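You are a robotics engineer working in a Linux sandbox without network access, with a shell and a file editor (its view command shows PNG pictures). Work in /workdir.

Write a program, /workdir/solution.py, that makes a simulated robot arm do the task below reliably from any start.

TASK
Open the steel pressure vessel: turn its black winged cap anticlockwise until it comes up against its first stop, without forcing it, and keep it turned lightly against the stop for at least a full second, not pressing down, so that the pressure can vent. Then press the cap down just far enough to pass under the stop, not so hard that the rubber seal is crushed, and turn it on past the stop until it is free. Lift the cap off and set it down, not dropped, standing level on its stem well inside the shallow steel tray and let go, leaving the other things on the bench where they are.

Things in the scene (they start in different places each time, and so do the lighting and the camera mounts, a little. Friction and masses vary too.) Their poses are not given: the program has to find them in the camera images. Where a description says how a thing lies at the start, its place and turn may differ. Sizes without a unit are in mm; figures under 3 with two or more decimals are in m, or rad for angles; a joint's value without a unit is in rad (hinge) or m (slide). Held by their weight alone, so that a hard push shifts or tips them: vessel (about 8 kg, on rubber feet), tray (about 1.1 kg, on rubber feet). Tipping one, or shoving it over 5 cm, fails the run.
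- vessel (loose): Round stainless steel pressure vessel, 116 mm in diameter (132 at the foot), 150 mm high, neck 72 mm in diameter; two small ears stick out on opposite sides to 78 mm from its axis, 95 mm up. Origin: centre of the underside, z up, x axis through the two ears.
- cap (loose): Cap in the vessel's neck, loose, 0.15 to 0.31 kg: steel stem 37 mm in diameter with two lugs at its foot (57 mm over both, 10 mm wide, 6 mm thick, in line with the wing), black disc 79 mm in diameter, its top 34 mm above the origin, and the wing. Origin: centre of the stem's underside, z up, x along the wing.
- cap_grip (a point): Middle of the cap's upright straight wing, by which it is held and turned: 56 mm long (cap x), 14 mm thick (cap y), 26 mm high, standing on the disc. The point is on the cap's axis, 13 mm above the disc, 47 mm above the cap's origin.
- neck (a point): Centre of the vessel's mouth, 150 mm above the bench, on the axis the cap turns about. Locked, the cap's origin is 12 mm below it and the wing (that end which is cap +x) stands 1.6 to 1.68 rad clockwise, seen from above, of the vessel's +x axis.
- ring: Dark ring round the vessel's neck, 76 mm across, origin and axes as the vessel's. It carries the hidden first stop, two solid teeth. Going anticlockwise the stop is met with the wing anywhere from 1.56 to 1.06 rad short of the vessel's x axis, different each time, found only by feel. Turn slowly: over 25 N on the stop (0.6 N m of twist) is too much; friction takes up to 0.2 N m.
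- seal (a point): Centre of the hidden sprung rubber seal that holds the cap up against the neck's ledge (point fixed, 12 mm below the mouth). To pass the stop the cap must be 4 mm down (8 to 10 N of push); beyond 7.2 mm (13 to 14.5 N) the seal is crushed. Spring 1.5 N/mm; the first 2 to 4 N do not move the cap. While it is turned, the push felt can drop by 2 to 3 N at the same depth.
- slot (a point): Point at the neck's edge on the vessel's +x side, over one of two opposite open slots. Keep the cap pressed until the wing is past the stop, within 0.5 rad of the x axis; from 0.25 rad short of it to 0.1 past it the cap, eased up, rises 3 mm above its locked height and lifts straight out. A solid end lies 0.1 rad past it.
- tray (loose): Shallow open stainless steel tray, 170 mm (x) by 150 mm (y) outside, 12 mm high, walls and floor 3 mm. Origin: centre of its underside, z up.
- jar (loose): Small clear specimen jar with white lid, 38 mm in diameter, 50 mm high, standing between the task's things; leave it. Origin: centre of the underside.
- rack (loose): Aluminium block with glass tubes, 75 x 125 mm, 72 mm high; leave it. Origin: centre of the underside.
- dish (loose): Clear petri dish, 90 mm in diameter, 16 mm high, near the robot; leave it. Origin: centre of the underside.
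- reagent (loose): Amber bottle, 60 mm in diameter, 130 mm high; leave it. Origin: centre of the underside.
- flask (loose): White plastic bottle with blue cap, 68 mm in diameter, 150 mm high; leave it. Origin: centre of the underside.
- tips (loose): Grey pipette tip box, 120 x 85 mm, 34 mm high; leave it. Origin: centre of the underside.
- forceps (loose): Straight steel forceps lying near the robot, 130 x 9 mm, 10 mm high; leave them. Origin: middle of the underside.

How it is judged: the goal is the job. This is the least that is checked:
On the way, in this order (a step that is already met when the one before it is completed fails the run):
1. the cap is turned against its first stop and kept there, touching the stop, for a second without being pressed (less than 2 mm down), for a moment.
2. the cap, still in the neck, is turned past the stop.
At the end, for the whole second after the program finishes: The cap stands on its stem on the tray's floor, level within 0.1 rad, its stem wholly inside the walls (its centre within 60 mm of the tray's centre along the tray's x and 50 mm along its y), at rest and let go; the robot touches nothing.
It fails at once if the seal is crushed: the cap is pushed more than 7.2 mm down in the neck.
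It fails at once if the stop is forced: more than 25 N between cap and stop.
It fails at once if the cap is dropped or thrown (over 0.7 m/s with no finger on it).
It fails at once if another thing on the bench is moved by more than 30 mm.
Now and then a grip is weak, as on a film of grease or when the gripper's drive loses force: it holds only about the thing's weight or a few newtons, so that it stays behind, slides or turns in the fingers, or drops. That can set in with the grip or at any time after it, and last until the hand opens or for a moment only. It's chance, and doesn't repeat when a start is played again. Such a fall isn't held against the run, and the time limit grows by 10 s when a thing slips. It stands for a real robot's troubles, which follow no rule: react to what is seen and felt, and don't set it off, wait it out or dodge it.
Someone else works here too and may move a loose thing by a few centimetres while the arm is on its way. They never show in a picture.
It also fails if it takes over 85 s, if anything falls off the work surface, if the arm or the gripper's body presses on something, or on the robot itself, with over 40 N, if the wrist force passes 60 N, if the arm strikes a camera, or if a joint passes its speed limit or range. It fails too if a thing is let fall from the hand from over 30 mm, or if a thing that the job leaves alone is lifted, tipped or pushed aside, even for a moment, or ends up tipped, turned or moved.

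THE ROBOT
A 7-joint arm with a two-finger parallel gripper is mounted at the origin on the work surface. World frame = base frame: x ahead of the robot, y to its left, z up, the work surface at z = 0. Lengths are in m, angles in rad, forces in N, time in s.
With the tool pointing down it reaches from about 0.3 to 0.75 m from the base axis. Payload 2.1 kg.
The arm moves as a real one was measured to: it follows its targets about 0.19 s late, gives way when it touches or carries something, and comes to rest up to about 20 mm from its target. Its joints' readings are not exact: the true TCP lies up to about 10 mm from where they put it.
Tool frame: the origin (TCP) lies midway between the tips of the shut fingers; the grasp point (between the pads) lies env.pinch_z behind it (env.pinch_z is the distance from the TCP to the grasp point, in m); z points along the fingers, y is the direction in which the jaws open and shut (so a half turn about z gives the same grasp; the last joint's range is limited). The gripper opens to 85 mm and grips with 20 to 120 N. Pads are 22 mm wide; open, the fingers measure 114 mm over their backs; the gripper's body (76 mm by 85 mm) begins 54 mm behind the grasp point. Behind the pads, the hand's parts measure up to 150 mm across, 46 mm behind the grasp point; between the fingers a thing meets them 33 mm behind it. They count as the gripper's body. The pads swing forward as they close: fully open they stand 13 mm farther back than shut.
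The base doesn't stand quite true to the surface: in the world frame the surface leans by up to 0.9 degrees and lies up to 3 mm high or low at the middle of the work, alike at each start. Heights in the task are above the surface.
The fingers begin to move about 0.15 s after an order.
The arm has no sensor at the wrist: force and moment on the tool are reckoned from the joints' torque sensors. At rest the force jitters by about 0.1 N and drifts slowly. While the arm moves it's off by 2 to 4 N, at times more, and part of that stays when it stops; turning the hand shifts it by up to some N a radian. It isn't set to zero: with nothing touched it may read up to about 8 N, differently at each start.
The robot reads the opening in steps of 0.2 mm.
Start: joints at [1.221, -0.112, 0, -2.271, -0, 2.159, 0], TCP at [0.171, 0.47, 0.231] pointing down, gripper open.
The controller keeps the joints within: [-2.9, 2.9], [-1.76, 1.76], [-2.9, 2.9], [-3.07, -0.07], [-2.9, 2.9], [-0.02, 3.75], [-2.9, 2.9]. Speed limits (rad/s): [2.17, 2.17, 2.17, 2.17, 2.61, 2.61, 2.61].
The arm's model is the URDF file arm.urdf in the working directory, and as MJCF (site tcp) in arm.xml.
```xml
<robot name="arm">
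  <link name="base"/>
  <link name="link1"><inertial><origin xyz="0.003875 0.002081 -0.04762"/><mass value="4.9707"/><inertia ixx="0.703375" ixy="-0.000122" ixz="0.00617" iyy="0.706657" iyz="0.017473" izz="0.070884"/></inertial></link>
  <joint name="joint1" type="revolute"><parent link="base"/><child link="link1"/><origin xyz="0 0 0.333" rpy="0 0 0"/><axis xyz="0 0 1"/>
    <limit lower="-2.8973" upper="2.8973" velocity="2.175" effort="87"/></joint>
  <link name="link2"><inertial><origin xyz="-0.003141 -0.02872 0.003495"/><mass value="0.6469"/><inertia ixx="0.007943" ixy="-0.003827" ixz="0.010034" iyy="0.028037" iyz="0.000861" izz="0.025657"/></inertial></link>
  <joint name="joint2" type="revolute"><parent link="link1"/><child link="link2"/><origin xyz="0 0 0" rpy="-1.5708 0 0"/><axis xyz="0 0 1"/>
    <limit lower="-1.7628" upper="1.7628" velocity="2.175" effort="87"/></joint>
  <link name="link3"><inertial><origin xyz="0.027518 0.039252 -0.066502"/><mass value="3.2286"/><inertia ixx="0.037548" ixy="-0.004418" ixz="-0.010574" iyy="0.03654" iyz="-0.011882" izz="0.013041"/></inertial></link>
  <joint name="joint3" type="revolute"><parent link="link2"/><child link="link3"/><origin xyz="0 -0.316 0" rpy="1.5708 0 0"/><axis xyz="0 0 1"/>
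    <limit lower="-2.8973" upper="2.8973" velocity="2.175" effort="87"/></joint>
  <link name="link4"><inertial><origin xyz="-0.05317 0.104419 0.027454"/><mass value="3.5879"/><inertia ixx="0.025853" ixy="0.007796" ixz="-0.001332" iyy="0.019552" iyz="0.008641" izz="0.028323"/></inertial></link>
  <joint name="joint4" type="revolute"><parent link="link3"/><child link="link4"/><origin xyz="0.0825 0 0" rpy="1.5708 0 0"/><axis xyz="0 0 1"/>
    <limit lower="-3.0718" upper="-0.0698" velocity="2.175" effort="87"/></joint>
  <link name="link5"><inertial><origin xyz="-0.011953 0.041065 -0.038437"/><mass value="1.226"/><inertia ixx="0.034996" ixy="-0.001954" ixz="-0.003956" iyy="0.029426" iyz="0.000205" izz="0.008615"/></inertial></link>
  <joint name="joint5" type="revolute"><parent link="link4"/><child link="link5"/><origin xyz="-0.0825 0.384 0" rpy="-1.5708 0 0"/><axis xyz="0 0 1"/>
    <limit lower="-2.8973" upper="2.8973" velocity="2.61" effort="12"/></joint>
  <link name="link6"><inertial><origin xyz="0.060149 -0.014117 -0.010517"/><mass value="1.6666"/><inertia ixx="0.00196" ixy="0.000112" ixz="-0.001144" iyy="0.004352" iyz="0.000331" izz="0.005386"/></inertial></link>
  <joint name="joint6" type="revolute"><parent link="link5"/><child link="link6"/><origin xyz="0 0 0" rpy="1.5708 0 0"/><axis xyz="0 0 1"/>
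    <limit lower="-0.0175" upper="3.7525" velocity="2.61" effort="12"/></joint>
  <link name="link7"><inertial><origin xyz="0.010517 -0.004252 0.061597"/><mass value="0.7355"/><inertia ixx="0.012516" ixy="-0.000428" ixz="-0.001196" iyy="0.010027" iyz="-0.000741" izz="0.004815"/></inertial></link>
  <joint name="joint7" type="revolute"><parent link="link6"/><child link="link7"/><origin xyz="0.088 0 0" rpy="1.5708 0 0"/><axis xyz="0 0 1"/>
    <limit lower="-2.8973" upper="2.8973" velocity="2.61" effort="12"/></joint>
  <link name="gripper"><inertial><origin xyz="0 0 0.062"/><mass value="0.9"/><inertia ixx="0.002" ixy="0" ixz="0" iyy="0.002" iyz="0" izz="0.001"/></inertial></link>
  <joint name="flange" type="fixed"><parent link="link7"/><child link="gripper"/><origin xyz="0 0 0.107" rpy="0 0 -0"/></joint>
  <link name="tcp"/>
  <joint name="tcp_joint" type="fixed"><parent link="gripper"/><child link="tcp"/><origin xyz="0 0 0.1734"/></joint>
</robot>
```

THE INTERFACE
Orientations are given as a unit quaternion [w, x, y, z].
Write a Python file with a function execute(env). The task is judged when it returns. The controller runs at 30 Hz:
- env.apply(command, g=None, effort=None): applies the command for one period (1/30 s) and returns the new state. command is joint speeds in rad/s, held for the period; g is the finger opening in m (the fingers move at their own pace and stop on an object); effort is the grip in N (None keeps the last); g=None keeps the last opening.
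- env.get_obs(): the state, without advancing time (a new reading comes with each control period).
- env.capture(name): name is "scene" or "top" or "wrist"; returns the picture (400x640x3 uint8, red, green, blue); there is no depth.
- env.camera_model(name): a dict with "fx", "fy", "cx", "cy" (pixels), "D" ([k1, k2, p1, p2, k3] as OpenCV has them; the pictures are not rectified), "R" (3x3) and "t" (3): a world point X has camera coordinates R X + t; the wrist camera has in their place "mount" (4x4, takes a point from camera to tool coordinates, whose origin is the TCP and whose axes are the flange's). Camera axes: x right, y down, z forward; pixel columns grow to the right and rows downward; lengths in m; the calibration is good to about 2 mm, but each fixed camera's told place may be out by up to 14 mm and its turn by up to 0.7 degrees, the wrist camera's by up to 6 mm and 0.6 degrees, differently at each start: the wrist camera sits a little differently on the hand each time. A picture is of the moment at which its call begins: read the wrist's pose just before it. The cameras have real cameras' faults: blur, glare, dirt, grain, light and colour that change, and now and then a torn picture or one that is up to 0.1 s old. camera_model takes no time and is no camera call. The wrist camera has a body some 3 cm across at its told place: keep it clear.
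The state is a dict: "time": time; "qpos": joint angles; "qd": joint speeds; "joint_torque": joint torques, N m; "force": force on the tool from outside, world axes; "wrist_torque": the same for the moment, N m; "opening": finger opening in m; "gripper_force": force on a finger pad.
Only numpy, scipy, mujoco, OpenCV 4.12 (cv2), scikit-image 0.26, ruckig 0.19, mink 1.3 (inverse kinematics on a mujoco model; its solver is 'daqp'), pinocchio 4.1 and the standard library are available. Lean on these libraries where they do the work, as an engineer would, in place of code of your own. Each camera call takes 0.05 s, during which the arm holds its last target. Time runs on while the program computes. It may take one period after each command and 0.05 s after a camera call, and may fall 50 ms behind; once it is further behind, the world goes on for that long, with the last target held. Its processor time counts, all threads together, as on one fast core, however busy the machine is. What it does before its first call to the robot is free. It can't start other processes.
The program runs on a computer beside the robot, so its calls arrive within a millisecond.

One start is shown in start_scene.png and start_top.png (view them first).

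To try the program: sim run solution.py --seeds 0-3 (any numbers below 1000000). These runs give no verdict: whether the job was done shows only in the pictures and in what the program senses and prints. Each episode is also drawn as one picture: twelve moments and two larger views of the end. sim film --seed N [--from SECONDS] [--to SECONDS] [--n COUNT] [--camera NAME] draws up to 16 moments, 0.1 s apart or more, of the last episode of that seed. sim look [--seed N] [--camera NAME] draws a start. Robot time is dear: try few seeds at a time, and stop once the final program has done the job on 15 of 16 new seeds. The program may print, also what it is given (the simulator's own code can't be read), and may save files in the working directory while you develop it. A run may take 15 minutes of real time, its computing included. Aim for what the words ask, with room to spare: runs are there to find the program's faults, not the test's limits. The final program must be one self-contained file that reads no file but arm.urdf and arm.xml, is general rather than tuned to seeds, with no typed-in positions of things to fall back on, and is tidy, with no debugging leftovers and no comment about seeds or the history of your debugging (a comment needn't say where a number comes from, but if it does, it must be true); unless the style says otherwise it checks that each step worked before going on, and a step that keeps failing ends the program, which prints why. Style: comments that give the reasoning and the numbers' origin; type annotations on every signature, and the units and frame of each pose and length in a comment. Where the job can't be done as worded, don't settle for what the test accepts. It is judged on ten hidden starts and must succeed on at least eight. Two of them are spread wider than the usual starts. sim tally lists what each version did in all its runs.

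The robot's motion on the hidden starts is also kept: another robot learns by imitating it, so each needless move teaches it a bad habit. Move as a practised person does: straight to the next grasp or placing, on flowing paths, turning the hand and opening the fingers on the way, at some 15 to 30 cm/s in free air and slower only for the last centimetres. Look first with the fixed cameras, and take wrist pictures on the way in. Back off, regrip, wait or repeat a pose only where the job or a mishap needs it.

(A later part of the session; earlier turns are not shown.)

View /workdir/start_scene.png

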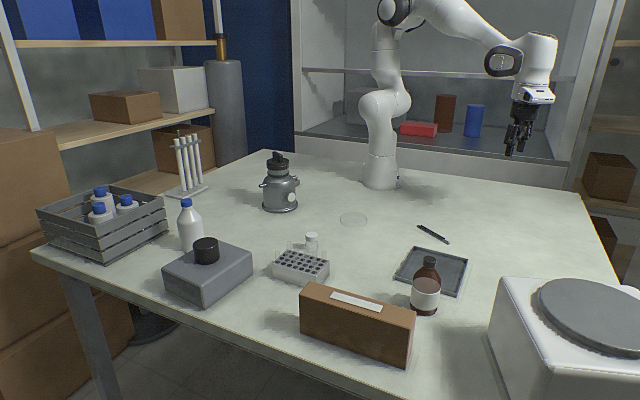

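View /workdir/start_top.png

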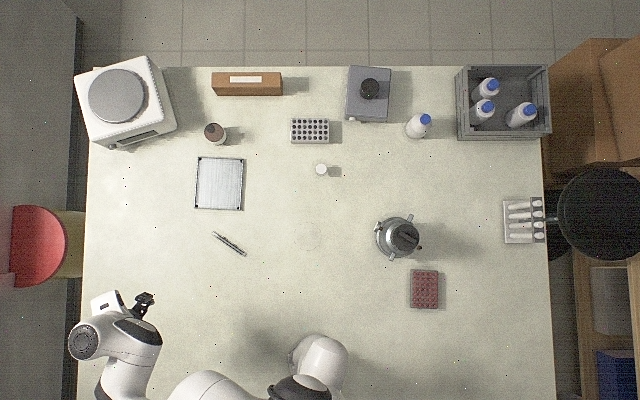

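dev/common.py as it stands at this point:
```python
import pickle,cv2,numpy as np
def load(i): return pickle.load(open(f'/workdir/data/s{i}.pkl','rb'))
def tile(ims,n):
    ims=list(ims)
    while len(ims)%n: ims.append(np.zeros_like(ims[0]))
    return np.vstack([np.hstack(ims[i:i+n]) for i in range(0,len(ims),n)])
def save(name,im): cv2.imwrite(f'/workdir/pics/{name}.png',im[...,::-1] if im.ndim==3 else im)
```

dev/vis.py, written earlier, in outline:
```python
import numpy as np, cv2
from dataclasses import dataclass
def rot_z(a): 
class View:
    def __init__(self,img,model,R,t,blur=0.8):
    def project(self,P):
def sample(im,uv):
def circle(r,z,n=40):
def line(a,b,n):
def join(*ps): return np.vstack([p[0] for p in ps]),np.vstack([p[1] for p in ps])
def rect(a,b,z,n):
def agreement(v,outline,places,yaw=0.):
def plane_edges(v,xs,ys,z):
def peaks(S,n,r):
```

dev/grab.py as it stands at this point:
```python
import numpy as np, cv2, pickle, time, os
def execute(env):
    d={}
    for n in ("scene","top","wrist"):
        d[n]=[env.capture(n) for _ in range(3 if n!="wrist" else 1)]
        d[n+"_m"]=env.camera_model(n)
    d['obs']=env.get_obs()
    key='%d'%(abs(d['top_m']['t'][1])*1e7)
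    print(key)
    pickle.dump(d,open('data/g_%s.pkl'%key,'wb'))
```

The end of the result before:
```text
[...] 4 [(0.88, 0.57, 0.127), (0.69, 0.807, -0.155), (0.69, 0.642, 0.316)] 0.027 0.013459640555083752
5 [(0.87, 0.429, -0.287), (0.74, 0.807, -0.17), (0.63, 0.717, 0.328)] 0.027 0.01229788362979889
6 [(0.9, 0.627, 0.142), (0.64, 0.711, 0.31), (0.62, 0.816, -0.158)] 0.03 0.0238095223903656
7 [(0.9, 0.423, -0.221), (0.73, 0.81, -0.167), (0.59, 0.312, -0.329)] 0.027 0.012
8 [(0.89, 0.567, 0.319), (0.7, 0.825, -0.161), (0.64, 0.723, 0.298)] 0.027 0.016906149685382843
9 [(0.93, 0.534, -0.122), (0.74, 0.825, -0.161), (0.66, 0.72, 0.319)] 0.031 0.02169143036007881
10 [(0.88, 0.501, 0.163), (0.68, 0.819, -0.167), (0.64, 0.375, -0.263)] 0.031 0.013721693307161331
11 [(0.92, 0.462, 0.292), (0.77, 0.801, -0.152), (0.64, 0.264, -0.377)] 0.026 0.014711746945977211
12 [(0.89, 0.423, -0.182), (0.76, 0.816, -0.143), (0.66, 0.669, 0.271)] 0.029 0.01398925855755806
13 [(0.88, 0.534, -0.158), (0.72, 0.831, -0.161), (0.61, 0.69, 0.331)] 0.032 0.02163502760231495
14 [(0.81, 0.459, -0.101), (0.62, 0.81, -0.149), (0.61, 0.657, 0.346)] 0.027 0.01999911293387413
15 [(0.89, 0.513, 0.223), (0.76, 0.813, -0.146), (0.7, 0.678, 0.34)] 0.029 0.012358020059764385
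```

```bash
cd /workdir; cat >> dev/vis.py <<'E'
def grid(c,span,step):
    k=np.arange(-span,span+1e-9,step); X,Y=np.meshgrid(k,k)
    return np.c_[X.ravel(),Y.ravel(),0*X.ravel()]+c
EARS=join(*[line((s*.060,y,.095),(s*.078,y,.095),5) for s in(1,-1) for y in(.007,-.007)],*[line((s*.078,-.007,.095),(s*.078,.007,.095),3) for s in (1,-1)])
def flanks(v,c):
    d=c-v.eye; n=np.array([-d[1],d[0],0]); n/=np.linalg.norm(n)
    return join(*[line(s*r*n+[0,0,a],s*r*n+[0,0,b],k) for s in(1,-1) for r,a,b,k in((.058,.015,.095,10),(.038,.13,.17,6))])
def find_vessel(top,scene):
    out=[]
    for s,x,y in find_disc(top):
        c=np.array([x,y,0.]); pl=grid(c,.003,.0015); yaws=np.arange(-np.pi/2,np.pi/2,.03)
        c=pl[np.argmax(np.abs(agreement(top,circle(.0395,.17),pl).mean(1)))]
        e=[np.abs(agreement(top,EARS,c[None],a)).mean() for a in yaws]
        f=np.abs(agreement(scene,flanks(scene,c),grid(c,.045,.003))).mean(1).max()
        out.append((round(s+max(e)+f,2),round(max(e),2),round(f,2),c.round(3),round(yaws[np.argmax(e)],2)))
    return sorted(out,key=lambda o:-o[0])
def find_tray(v,scene):
    st=.003; xs=np.arange(.1,.95,st); ys=np.arange(-.65,.65,st)
    im,gx,gy=plane_edges(v,xs,ys,.01)
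    a=gx*gx-gy*gy; b=2*gx*gy
    k=np.arange(-40,41)*st; X,Y=np.meshgrid(k,k)
    yaws=np.arange(-np.pi/2,np.pi/2,np.pi/36); SS=[]
    for yaw in yaws:
        U=np.abs(X*np.cos(yaw)+Y*np.sin(yaw))-.083; V=np.abs(-X*np.sin(yaw)+Y*np.cos(yaw))-.073
        w=np.exp(-.5*(np.maximum(U,V)/.003)**2); w=(w*np.sign(U-V)/w.sum()).astype(np.float32)
        SS.append(cv2.filter2D((a*np.cos(2*yaw)+b*np.sin(2*yaw)).astype(np.float32),-1,w))
    SS=np.array(SS); out=[]
    for s,p in peaks(SS.max(0),3,20):
        c=np.array([xs[p[0]],ys[p[1]],0]); yaw=yaws[SS[:,p[1],p[0]].argmax()]
        f=np.abs(agreement(scene,rect(.085,.075,.01,10),grid(c,.048,.004),yaw)).mean(1).max()
        sd=np.abs(agreement(v,rect(.085,.075,.01,10),grid(c,.003,.0015),yaw)).reshape(-1,4,10).mean(2).min(1).max()
        out.append((round(s,2),round(f,2),round(sd,2),c[:2].round(3),round(yaw,2)))
    return out
E
python3 - <<'E'
import sys,time; sys.path.insert(0,'dev')
from common import *
from vis import *
np.set_printoptions(legacy='1.25')
for f in (find_vessel,find_tray):
  for i in range(16):
    d=load(i); t=time.process_time()
    v,s=[View(np.median(d[n],0),d[n+'_m'],d[n+'_m']['R'],d[n+'_m']['t']) for n in('top','scene')]
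    print(i,str(f(v,s)).replace('array',''),round(time.process_time()-t,3))
E
```

```text
0 [(2.19, 0.67, 0.7, ([0.653, 0.282, 0.   ]), -0.49), (1.62, 0.57, 0.41, ([0.73 , 0.319, 0.   ]), 1.07), (1.46, 0.34, 0.41, ([ 0.82 , -0.172,  0.   ]), -0.43)] 0.205
1 [(2.31, 0.73, 0.75, ([ 0.486, -0.286,  0.   ]), 0.47), (1.76, 0.49, 0.57, ([0.715, 0.356, 0.   ]), 0.17), (1.61, 0.44, 0.5, ([ 0.8  , -0.146,  0.   ]), -0.76)] 0.083
2 [(2.05, 0.6, 0.76, ([0.501, 0.276, 0.   ]), 1.34), (1.47, 0.32, 0.43, ([ 0.828, -0.166,  0.   ]), 0.53), (1.38, 0.29, 0.46, ([0.684, 0.258, 0.   ]), -1.33)] 0.079
3 [(2.37, 0.71, 0.79, ([ 0.536, -0.281,  0.   ]), 0.08), (1.68, 0.42, 0.51, ([ 0.812, -0.179,  0.   ]), -1.12), (1.38, 0.46, 0.32, ([ 0.274, -0.329,  0.   ]), 0.98)] 0.075
4 [(2.28, 0.63, 0.77, ([0.57 , 0.128, 0.   ]), 1.04), (1.59, 0.48, 0.42, ([ 0.806, -0.154,  0.   ]), 0.11), (1.38, 0.3, 0.38, ([0.641, 0.319, 0.   ]), -1.18)] 0.073
5 [(2.25, 0.72, 0.67, ([ 0.429, -0.287,  0.   ]), -0.22), (1.49, 0.36, 0.39, ([ 0.808, -0.172,  0.   ]), -1.21), (1.42, 0.39, 0.4, ([0.718, 0.328, 0.   ]), 1.22)] 0.081
6 [(2.21, 0.59, 0.72, ([0.627, 0.144, 0.   ]), -0.1), (1.39, 0.39, 0.38, ([ 0.816, -0.158,  0.   ]), -0.91), (1.28, 0.29, 0.35, ([0.711, 0.312, 0.   ]), -0.28)] 0.084
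7 [(2.31, 0.7, 0.71, ([ 0.423, -0.22 ,  0.   ]), -0.28), (1.57, 0.38, 0.45, ([ 0.812, -0.167,  0.   ]), 1.13), (1.51, 0.46, 0.46, ([ 0.314, -0.329,  0.   ]), 1.31)] 0.079
8 [(2.28, 0.61, 0.78, ([0.567, 0.322, 0.   ]), 0.29), (1.55, 0.36, 0.49, ([ 0.825, -0.161,  0.   ]), 0.26), (1.43, 0.3, 0.49, ([0.724, 0.3  , 0.   ]), 0.26)] 0.079
9 [(2.32, 0.61, 0.78, ([ 0.534, -0.122,  0.   ]), 0.26), (1.51, 0.35, 0.43, ([ 0.826, -0.164,  0.   ]), -0.52), (1.29, 0.23, 0.39, ([0.72 , 0.318, 0.   ]), -0.79)] 0.083
10 [(2.29, 0.63, 0.78, ([0.501, 0.163, 0.   ]), 1.1), (1.51, 0.37, 0.45, ([ 0.818, -0.168,  0.   ]), -0.61), (1.45, 0.52, 0.29, ([ 0.375, -0.263,  0.   ]), -0.04)] 0.082
11 [(2.2, 0.51, 0.77, ([0.46 , 0.292, 0.   ]), 1.13), (1.59, 0.42, 0.4, ([ 0.804, -0.152,  0.   ]), 1.43), (1.17, 0.29, 0.24, ([ 0.266, -0.376,  0.   ]), -0.25)] 0.077
12 [(2.24, 0.58, 0.77, ([ 0.423, -0.182,  0.   ]), -0.31), (1.59, 0.39, 0.44, ([ 0.814, -0.143,  0.   ]), -0.79), (1.39, 0.35, 0.38, ([0.67 , 0.274, 0.   ]), -1.3)] 0.079
13 [(2.32, 0.65, 0.79, ([ 0.533, -0.156,  0.   ]), -0.25), (1.47, 0.3, 0.46, ([ 0.832, -0.162,  0.   ]), -1.42), (1.25, 0.24, 0.4, ([0.691, 0.332, 0.   ]), 0.89)] 0.085
14 [(2.14, 0.65, 0.68, ([ 0.459, -0.101,  0.   ]), 0.38), (1.38, 0.37, 0.39, ([ 0.81 , -0.149,  0.   ]), 0.77), (1.27, 0.37, 0.29, ([0.656, 0.348, 0.   ]), -0.94)] 0.075
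15 [(2.25, 0.61, 0.75, ([0.514, 0.224, 0.   ]), -0.4), (1.68, 0.42, 0.51, ([ 0.813, -0.146,  0.   ]), -0.79), (1.49, 0.34, 0.45, ([0.678, 0.34 , 0.   ]), -1.09)] 0.081
0 [(0.56, 0.71, 0.74, ([ 0.586, -0.209]), 0.09), (0.4, 0.38, 0.1, ([0.925, 0.202]), -1.57), (0.37, 0.46, 0.63, ([ 0.862, -0.176]), -0.09)] 0.232
1 [(0.6, 0.8, 0.87, ([0.604, 0.28 ]), -0.09), (0.46, 0.53, 0.38, ([ 0.844, -0.152]), -0.09), (0.4, 0.54, 0.55, ([ 0.412, -0.647]), -0.0)] 0.225
2 [(0.55, 0.74, 0.66, ([ 0.628, -0.17 ]), -0.26), (0.44, 0.5, 0.21, ([0.934, 0.268]), -1.57), (0.41, 0.5, 0.21, ([0.934, 0.205]), -1.57)] 0.222
3 [(0.54, 0.77, 0.69, ([0.523, 0.193]), -0.17), (0.45, 0.55, 0.71, ([ 0.859, -0.188]), -0.09), (0.43, 0.4, 0.16, ([0.949, 0.253]), -1.57)] 0.217
4 [(0.5, 0.73, 0.71, ([ 0.595, -0.281]), -0.26), (0.43, 0.59, 0.41, ([ 0.844, -0.386]), -0.09), (0.35, 0.61, 0.52, ([ 0.847, -0.167]), -0.0)] 0.211
5 [(0.55, 0.71, 0.75, ([0.556, 0.295]), -0.26), (0.51, 0.45, 0.51, ([ 0.853, -0.179]), -0.09), (0.45, 0.52, 0.15, ([ 0.865, -0.38 ]), -1.57)] 0.224
6 [(0.46, 0.51, 0.39, ([ 0.859, -0.182]), -0.09), (0.41, 0.73, 0.58, ([ 0.523, -0.122]), -0.09), (0.34, 0.54, 0.17, ([ 0.868, -0.026]), -1.57)] 0.218
7 [(0.57, 0.86, 0.73, ([0.535, 0.313]), 0.17), (0.53, 0.56, 0.74, ([ 0.865, -0.176]), -0.09), (0.42, 0.37, 0.16, ([0.949, 0.265]), -1.57)] 0.225
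8 [(0.5, 0.84, 0.63, ([ 0.481, -0.248]), -0.09), (0.44, 0.54, 0.41, ([ 0.859, -0.185]), -0.09), (0.4, 0.57, 0.42, ([ 0.802, -0.596]), -0.0)] 0.223
9 [(0.49, 0.76, 0.56, ([0.496, 0.277]), 0.26), (0.44, 0.54, 0.34, ([ 0.847, -0.17 ]), -0.09), (0.41, 0.37, 0.21, ([0.934, 0.208]), -1.57)] 0.231
10 [(0.53, 0.82, 0.65, ([ 0.544, -0.245]), 0.17), (0.43, 0.65, 0.39, ([ 0.865, -0.014]), -1.57), (0.38, 0.55, 0.54, ([ 0.85, -0.17]), -0.09)] 0.23
11 [(0.44, 0.53, 0.48, ([ 0.838, -0.173]), -0.09), (0.42, 0.61, 0.15, ([0.853, 0.001]), -1.57), (0.38, 0.66, 0.33, ([ 0.808, -0.584]), -0.0)] 0.224
12 [(0.52, 0.77, 0.67, ([0.469, 0.175]), -0.26), (0.41, 0.53, 0.53, ([ 0.859, -0.167]), -0.09), (0.41, 0.36, 0.11, ([0.949, 0.211]), -1.57)] 0.224
13 [(0.49, 0.77, 0.69, ([0.586, 0.139]), -0.26), (0.4, 0.39, 0.16, ([0.934, 0.277]), -1.57), (0.38, 0.4, 0.15, ([0.934, 0.214]), -1.57)] 0.228
14 [(0.45, 0.8, 0.59, ([0.496, 0.115]), 0.17), (0.44, 0.52, 0.45, ([ 0.859, -0.164]), -0.09), (0.34, 0.42, 0.38, ([ 0.799, -0.149]), -1.57)] 0.214
15 [(0.56, 0.73, 0.61, ([ 0.628, -0.317]), -0.09), (0.52, 0.57, 0.61, ([ 0.859, -0.17 ]), -0.09), (0.35, 0.53, 0.23, ([ 0.871, -0.326]), -1.57)] 0.219
```

```bash
cd /workdir; cat > dev/core.py <<'E'
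import numpy as np, mujoco, pickle
from scipy.spatial.transform import Rotation as Rot
DT=1/30
def down(a):
    c,s=np.cos(a),np.sin(a); return np.array([[c,s,0],[s,-c,0],[0,0,-1.]])
class Rb:
    def __init__(s,env):
        s.m=mujoco.MjModel.from_xml_path('arm.xml'); s.d=mujoco.MjData(s.m); s.env=env
        s.o=env.get_obs(); s.q=s.o['qpos'].copy(); s.log=[]; s.pics=[]; s.tag=''
        s.p,R,_=s.fk(s.q); s.yaw=np.arctan2(R[1,0],R[0,0])
    def fk(s,q):
        s.d.qpos[:]=q; mujoco.mj_kinematics(s.m,s.d); mujoco.mj_comPos(s.m,s.d)
        J=np.zeros((6,7)); mujoco.mj_jacSite(s.m,s.d,J[:3],J[3:],0)
        return s.d.site_xpos[0].copy(),s.d.site_xmat[0].reshape(3,3).copy(),J
    def ik(s,p,R):
        q=s.q.copy(); ix=[0,1,3,4,5,6]
        for _ in range(3):
            a,B,J=s.fk(q); q[ix]+=np.linalg.solve(J[:,ix],np.r_[p-a,Rot.from_matrix(R@B.T).as_rotvec()])
        return q
    def step(s,g=None,e=None):
        q=s.ik(s.p,down(s.yaw)); v=np.clip((q-s.q)/DT,-1.8,1.8); s.q+=v*DT
        s.o=s.env.apply(v,g,e); s.log.append(dict(s.o,qt=s.q.copy(),tag=s.tag,pt=s.p.copy(),yt=s.yaw))
    def pic(s,n='wrist'):
        o=s.env.get_obs(); s.pics.append((s.tag,n,o,s.env.capture(n)))
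    def move(s,p,yaw,T,every=0,lin=False):
        p0,y0=s.p.copy(),s.yaw; n=int(T*30)
        for i in range(1,n+1):
            u=i/n; u=u if lin else u*u*(3-2*u); s.p=p0+(np.array(p)-p0)*u; s.yaw=y0+(yaw-y0)*u; s.step()
            if every and i%every==0: s.pic()
    def wait(s,T,g=None,e=None):
        for i in range(int(T*30)): s.step(g,e)
    def dump(s,n): pickle.dump(dict(log=s.log,pics=s.pics,m={k:s.env.camera_model(k) for k in('wrist','top','scene')}),open(n,'wb'))
E
python3 - <<'E'
import sys; sys.path.insert(0,'dev')
from common import *
T={3:(.536,-.281,.08,.523,.193),2:(.501,.276,-.45,.628,-.17),9:(.534,-.122,.26,.496,.277)}
K={round(float(load(i)['top_m']['t'][1]),5):(i,)+v for i,v in T.items()}
open('dev/ex1.py','w').write(open('dev/core.py').read()+f'''
K={K}
def execute(env):
    i,x,y,a,tx,ty=K[round(float(env.camera_model('top')['t'][1]),5)]
    r=Rb(env); r.pic(); r.tag='go'; y0=a-1.64
    r.move([x,y,.31],y0,3.5,15); r.wait(.7); r.pic(); r.tag='down'
    r.move([x,y,.22],y0,1.2,9); r.wait(1); r.pic(); r.tag='g40'; r.wait(1,.04); r.pic(); r.wait(1,.014); r.pic()
    if i!=9:
        r.tag='turn'; r.move(r.p,y0+.5,2.5,lin=True); r.wait(1)
        r.tag='z'; r.move(r.p+[0,0,.015],r.yaw,2,lin=True); r.wait(1); r.move(r.p-[0,0,.015],r.yaw,2,lin=True); r.wait(1)
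        r.tag='y'; r.move(r.p+[0,.015,0],r.yaw,2,lin=True); r.wait(1); r.move(r.p-[0,.015,0],r.yaw,2,lin=True); r.wait(1)
    r.tag='round'; r.move([x,y,.25],a,2,20); r.wait(.5); r.pic()
    r.tag='tray'; r.move([tx,ty,.22],a,2,15); r.move([tx,ty,.08],a,1,10)
    r.dump('data/e%d.pkl'%i)
''')
E
sim run dev/ex1.py --seeds 2,3,9
python3 - <<'E'
import sys; sys.path.insert(0,'dev')
from common import *
d=pickle.load(open('data/e3.pkl','rb'))
save('a',tile([cv2.resize(p[3],None,fx=.6,fy=.6,interpolation=cv2.INTER_AREA) for p in d['pics']],5))
o=[]
for i in (2,3,9):
    d=pickle.load(open(f'data/e{i}.pkl','rb')); o+=[d['pics'][k][3] for k in (8,13,19)]
save('b',tile(o,3))
E
python3 -c "import matplotlib; print(matplotlib.__version__)"
```

View /workdir/pics/a.png

View /workdir/pics/b.png

```text
seed 2: ran (32.05 s)
  peaks (forces smoothed over 0.04 s; joint_speed as a share of its limit): {'wrist_N': 1.56, 'joint_speed': 0.41}; upsets: ['tray was moved 19 mm at 30.1 s']
seed 3: ran (32.05 s)
  peaks (forces smoothed over 0.04 s; joint_speed as a share of its limit): {'wrist_N': 1.7, 'joint_speed': 0.44}; upsets: ['tray was moved 25 mm at 28.9 s']
seed 9: ran (16.55 s)
  peaks (forces smoothed over 0.04 s; joint_speed as a share of its limit): {'wrist_N': 1.48, 'joint_speed': 0.46}; upsets: ['tray was moved 22 mm at 14.6 s']
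seed 2 drawn, picture: /workdir/pics/film_21_2.png
seed 3 drawn, picture: /workdir/pics/film_21_3.png
seed 9 drawn, picture: /workdir/pics/film_21_9.png
3 run
Traceback (most recent call last):
  File "<string>", line 1, in <module>
    import matplotlib; print(matplotlib.__version__)
    ^^^^^^^^^^^^^^^^^
ModuleNotFoundError: No module named 'matplotlib'
```

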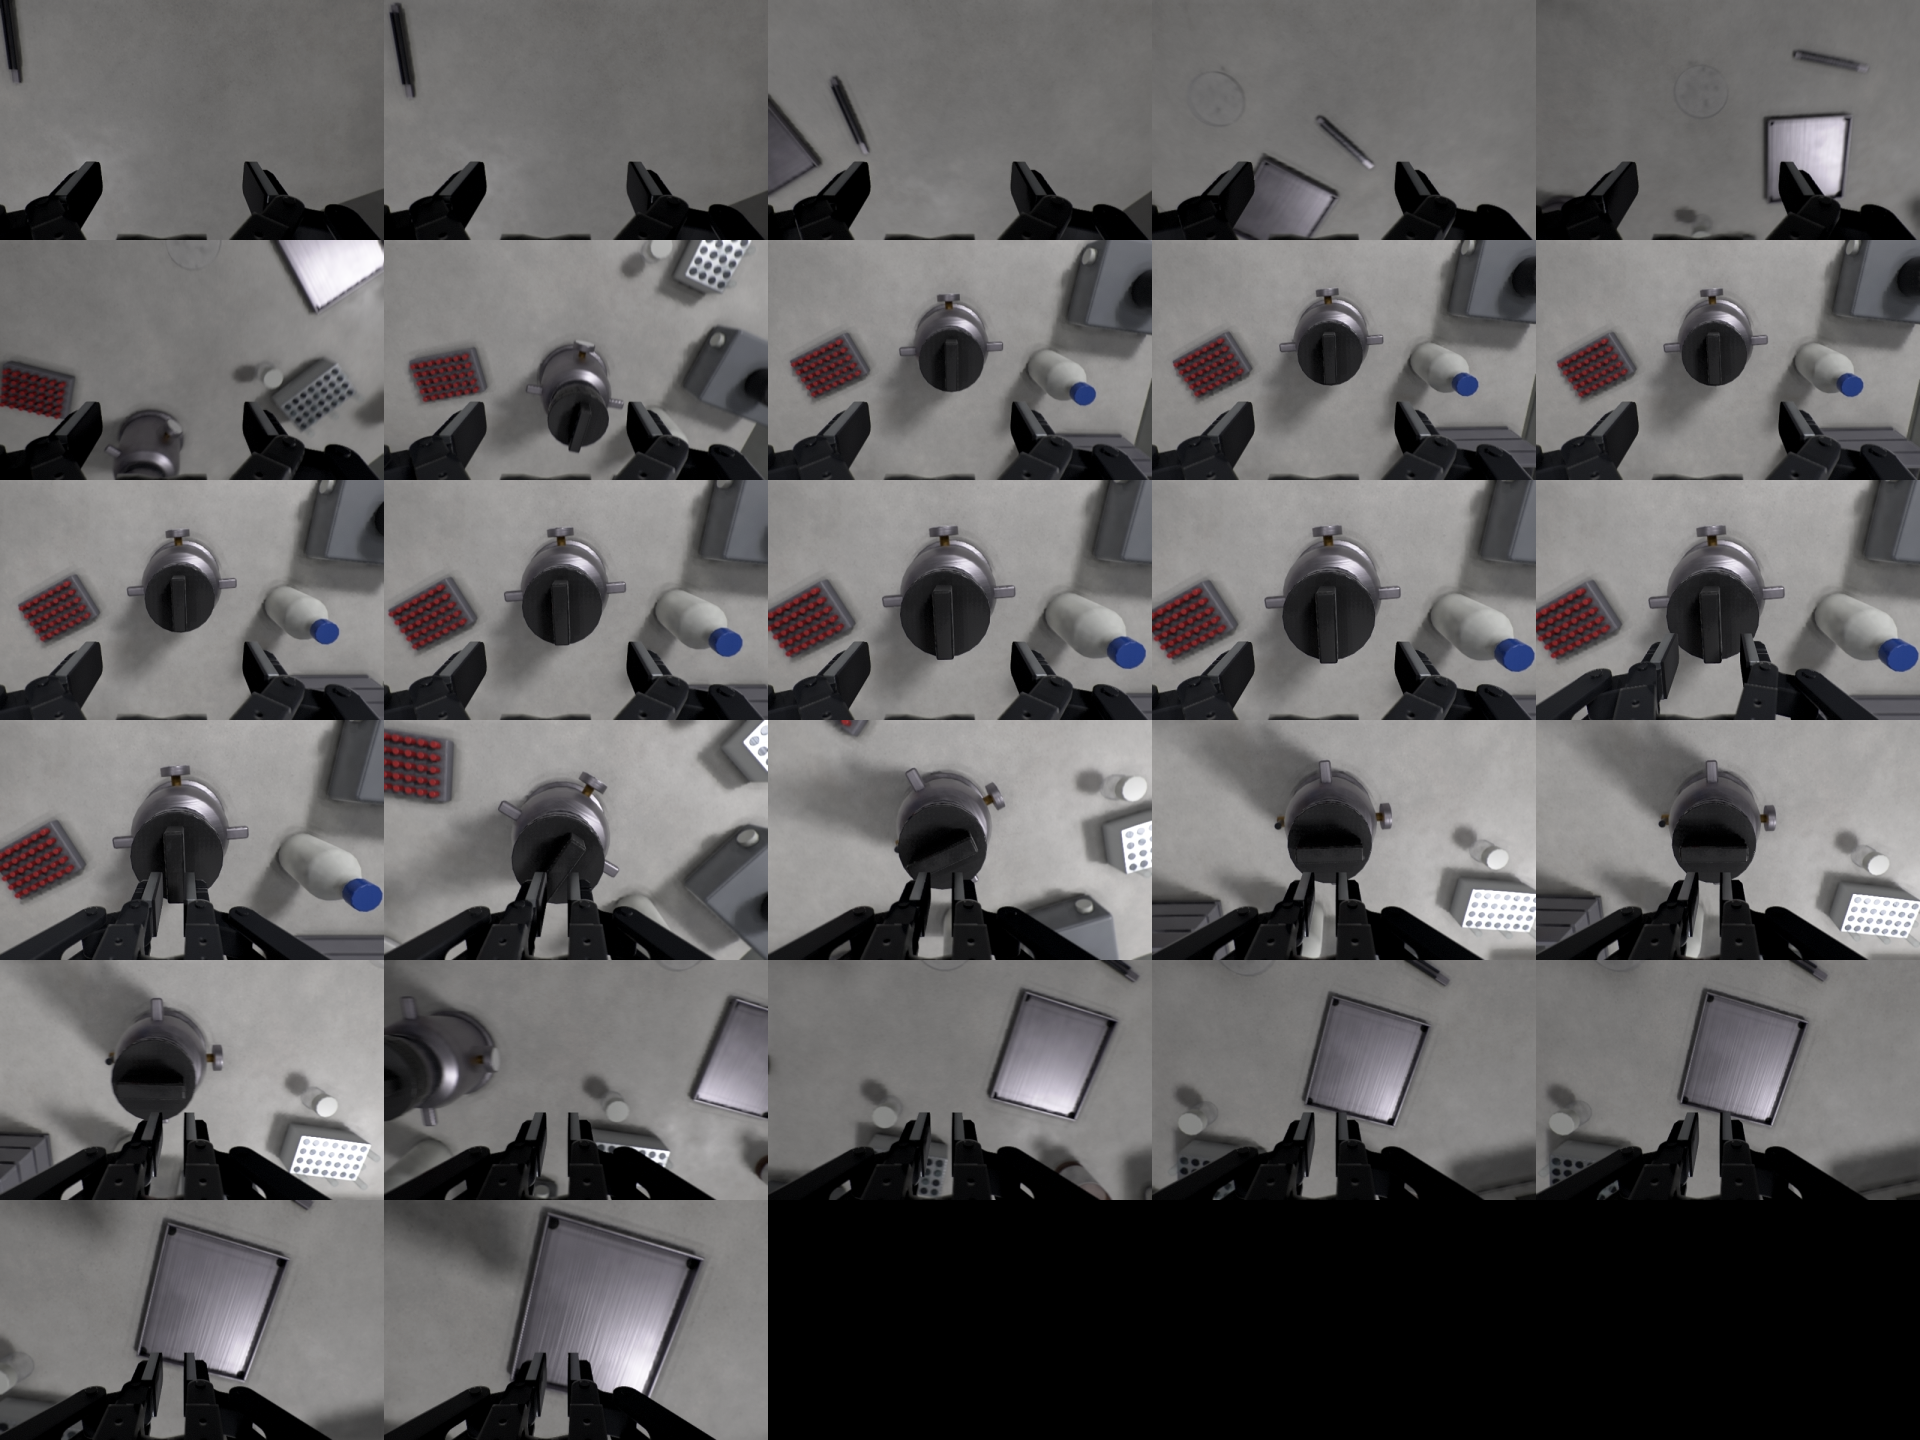

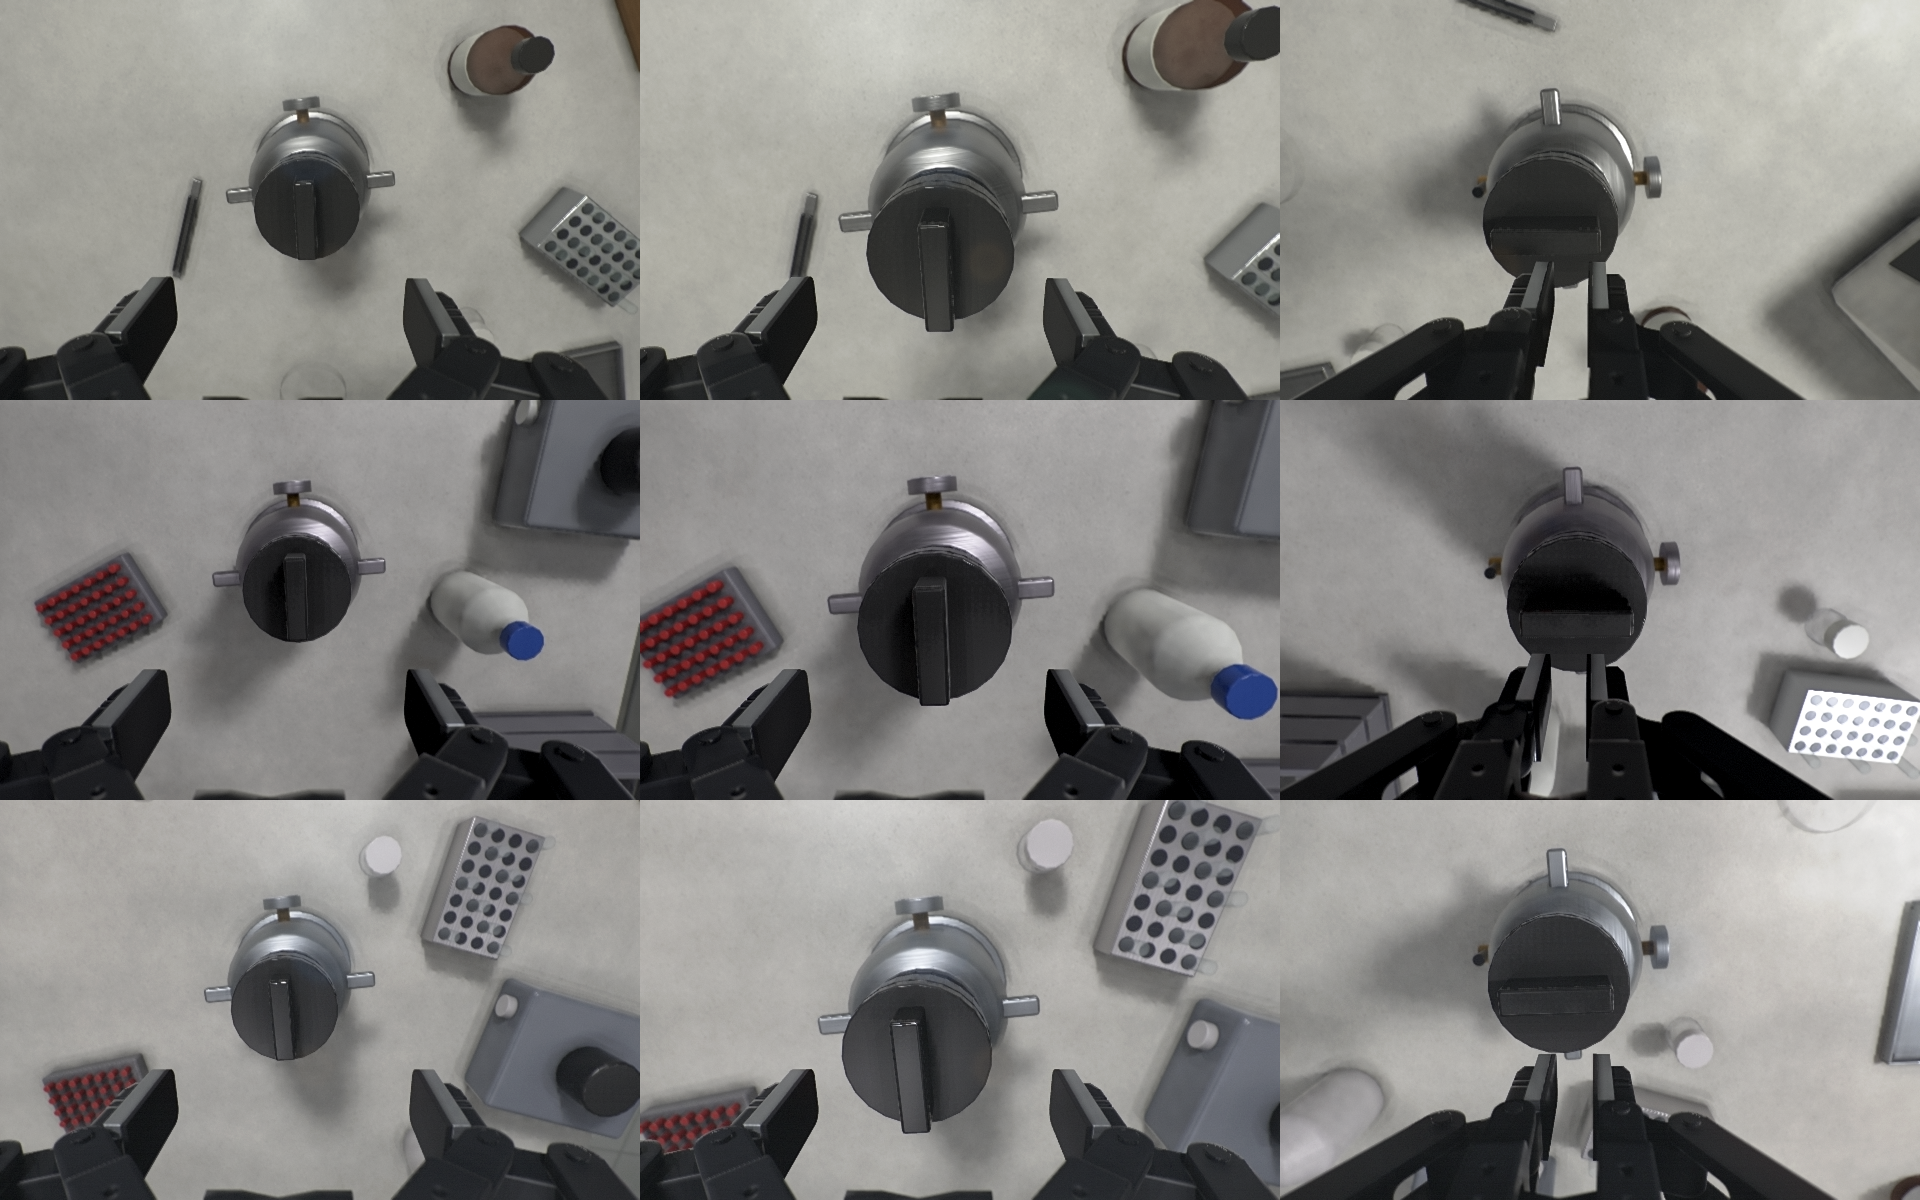

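```bash
cd /workdir; cat >> dev/common.py <<'E'
import mujoco
from scipy.spatial.transform import Rotation as Rot
_m=mujoco.MjModel.from_xml_path('/workdir/arm.xml');_d=mujoco.MjData(_m)
def fk(q):
    _d.qpos[:]=q; mujoco.mj_kinematics(_m,_d); mujoco.mj_comPos(_m,_d)
    J=np.zeros((6,7)); mujoco.mj_jacSite(_m,_d,J[:3],J[3:],0)
    return _d.site_xpos[0].copy(),_d.site_xmat[0].reshape(3,3).copy(),J
COL=[(220,0,0),(0,160,0),(0,0,255),(200,140,0),(170,0,170),(0,170,170),(0,0,0)]
def plot(t,rows,tags=None,W=1500,H=190):
    out=[]
    for name,Y in rows:
        Y=np.array(Y,float).reshape(len(t),-1); im=np.full((H,W,3),255,np.uint8); lo,hi=np.nanmin(Y),np.nanmax(Y)+1e-9
        X=(60+(t-t[0])/(t[-1]-t[0])*(W-70)); f=lambda y:H-12-(y-lo)/(hi-lo)*(H-24)
        st=10**np.floor(np.log10((hi-lo)/2)); st*=(1 if (hi-lo)/st<7 else 2 if (hi-lo)/st<14 else 5)
        for y in np.arange(np.ceil(lo/st)*st,hi,st):
            cv2.line(im,(60,int(f(y))),(W,int(f(y))),(220,)*3); cv2.putText(im,'%.4g'%round(y,6),(2,int(f(y))+4),0,.4,(0,0,0))
        for s in range(int(t[0])+1,int(t[-1])+1):
            x=int(np.interp(s,t,X)); cv2.line(im,(x,0),(x,H),(232,)*3); cv2.putText(im,str(s),(x,H-2),0,.33,(0,0,0))
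        if tags:
            for i in range(1,len(t)):
                if tags[i]!=tags[i-1]:
                    cv2.line(im,(int(X[i]),0),(int(X[i]),H),(130,)*3)
                    if not out: cv2.putText(im,tags[i][:12],(int(X[i]),26+12*(i%4)),0,.4,(0,0,0))
        for k in range(Y.shape[1]): cv2.polylines(im,[np.c_[X,f(Y[:,k])].astype(np.int32)],False,COL[k],1,cv2.LINE_AA)
        cv2.putText(im,name,(65,12),0,.5,(0,0,0)); im[-1]=0; out.append(im)
    return np.vstack(out)
E
python3 - <<'E'
import sys; sys.path.insert(0,'dev')
from common import *
np.set_printoptions(precision=4,suppress=True,linewidth=200)
L=pickle.load(open('data/e3.pkl','rb'))['log']; A=lambda k:np.array([l[k] for l in L])
t=A('time'); P=np.array([fk(q)[0] for q in A('qpos')])
save('a',plot(t,[('qt-q mrad',np.clip((A('qt')-A('qpos'))*1e3,-30,30)),('p-pt mm',np.clip((P-A('pt'))*1e3,-20,20)),('p',np.clip((P-P[200])*1e3,-20,20)),('F',A('force')),('M',A('wrist_torque')),('tau7',A('joint_torque')[:,6]),('open',A('opening'))],list(A('tag'))))
print(np.diff(t)[:35]); print(A('qpos')[230:240])
E
```

View /workdir/pics/a.png

```text
[0.0334 0.0333 0.0333 0.0334 0.0333 0.0333 0.0334 0.0333 0.0333 0.0334 0.0333 0.0333 0.0334 0.0333 0.0833 0.0334 0.0333 0.0333 0.0334 0.0333 0.0333 0.0334 0.0333 0.0333 0.0334 0.0333 0.0333 0.0334
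 0.0333 0.0833 0.0334 0.0333 0.0333 0.0334 0.0333]
[[-0.4715  0.2096 -0.0131 -1.8927 -0.      2.0881  1.0631]
 [-0.4715  0.2096 -0.0131 -1.8927  0.      2.0881  1.0631]
 [-0.4715  0.2096 -0.0131 -1.8927  0.      2.0881  1.0631]
 [-0.4715  0.2096 -0.0131 -1.8927  0.      2.0881  1.0631]
 [-0.4715  0.2096 -0.0131 -1.8927 -0.      2.0881  1.0631]
 [-0.4715  0.2096 -0.0131 -1.8927 -0.      2.0881  1.0631]
 [-0.4715  0.2096 -0.0131 -1.8927  0.      2.0881  1.0631]
 [-0.4715  0.2096 -0.0131 -1.8927 -0.      2.0881  1.0631]
 [-0.4715  0.2096 -0.0131 -1.8927  0.      2.0881  1.0631]
 [-0.4715  0.2096 -0.0131 -1.8927  0.      2.0881  1.0631]]
```

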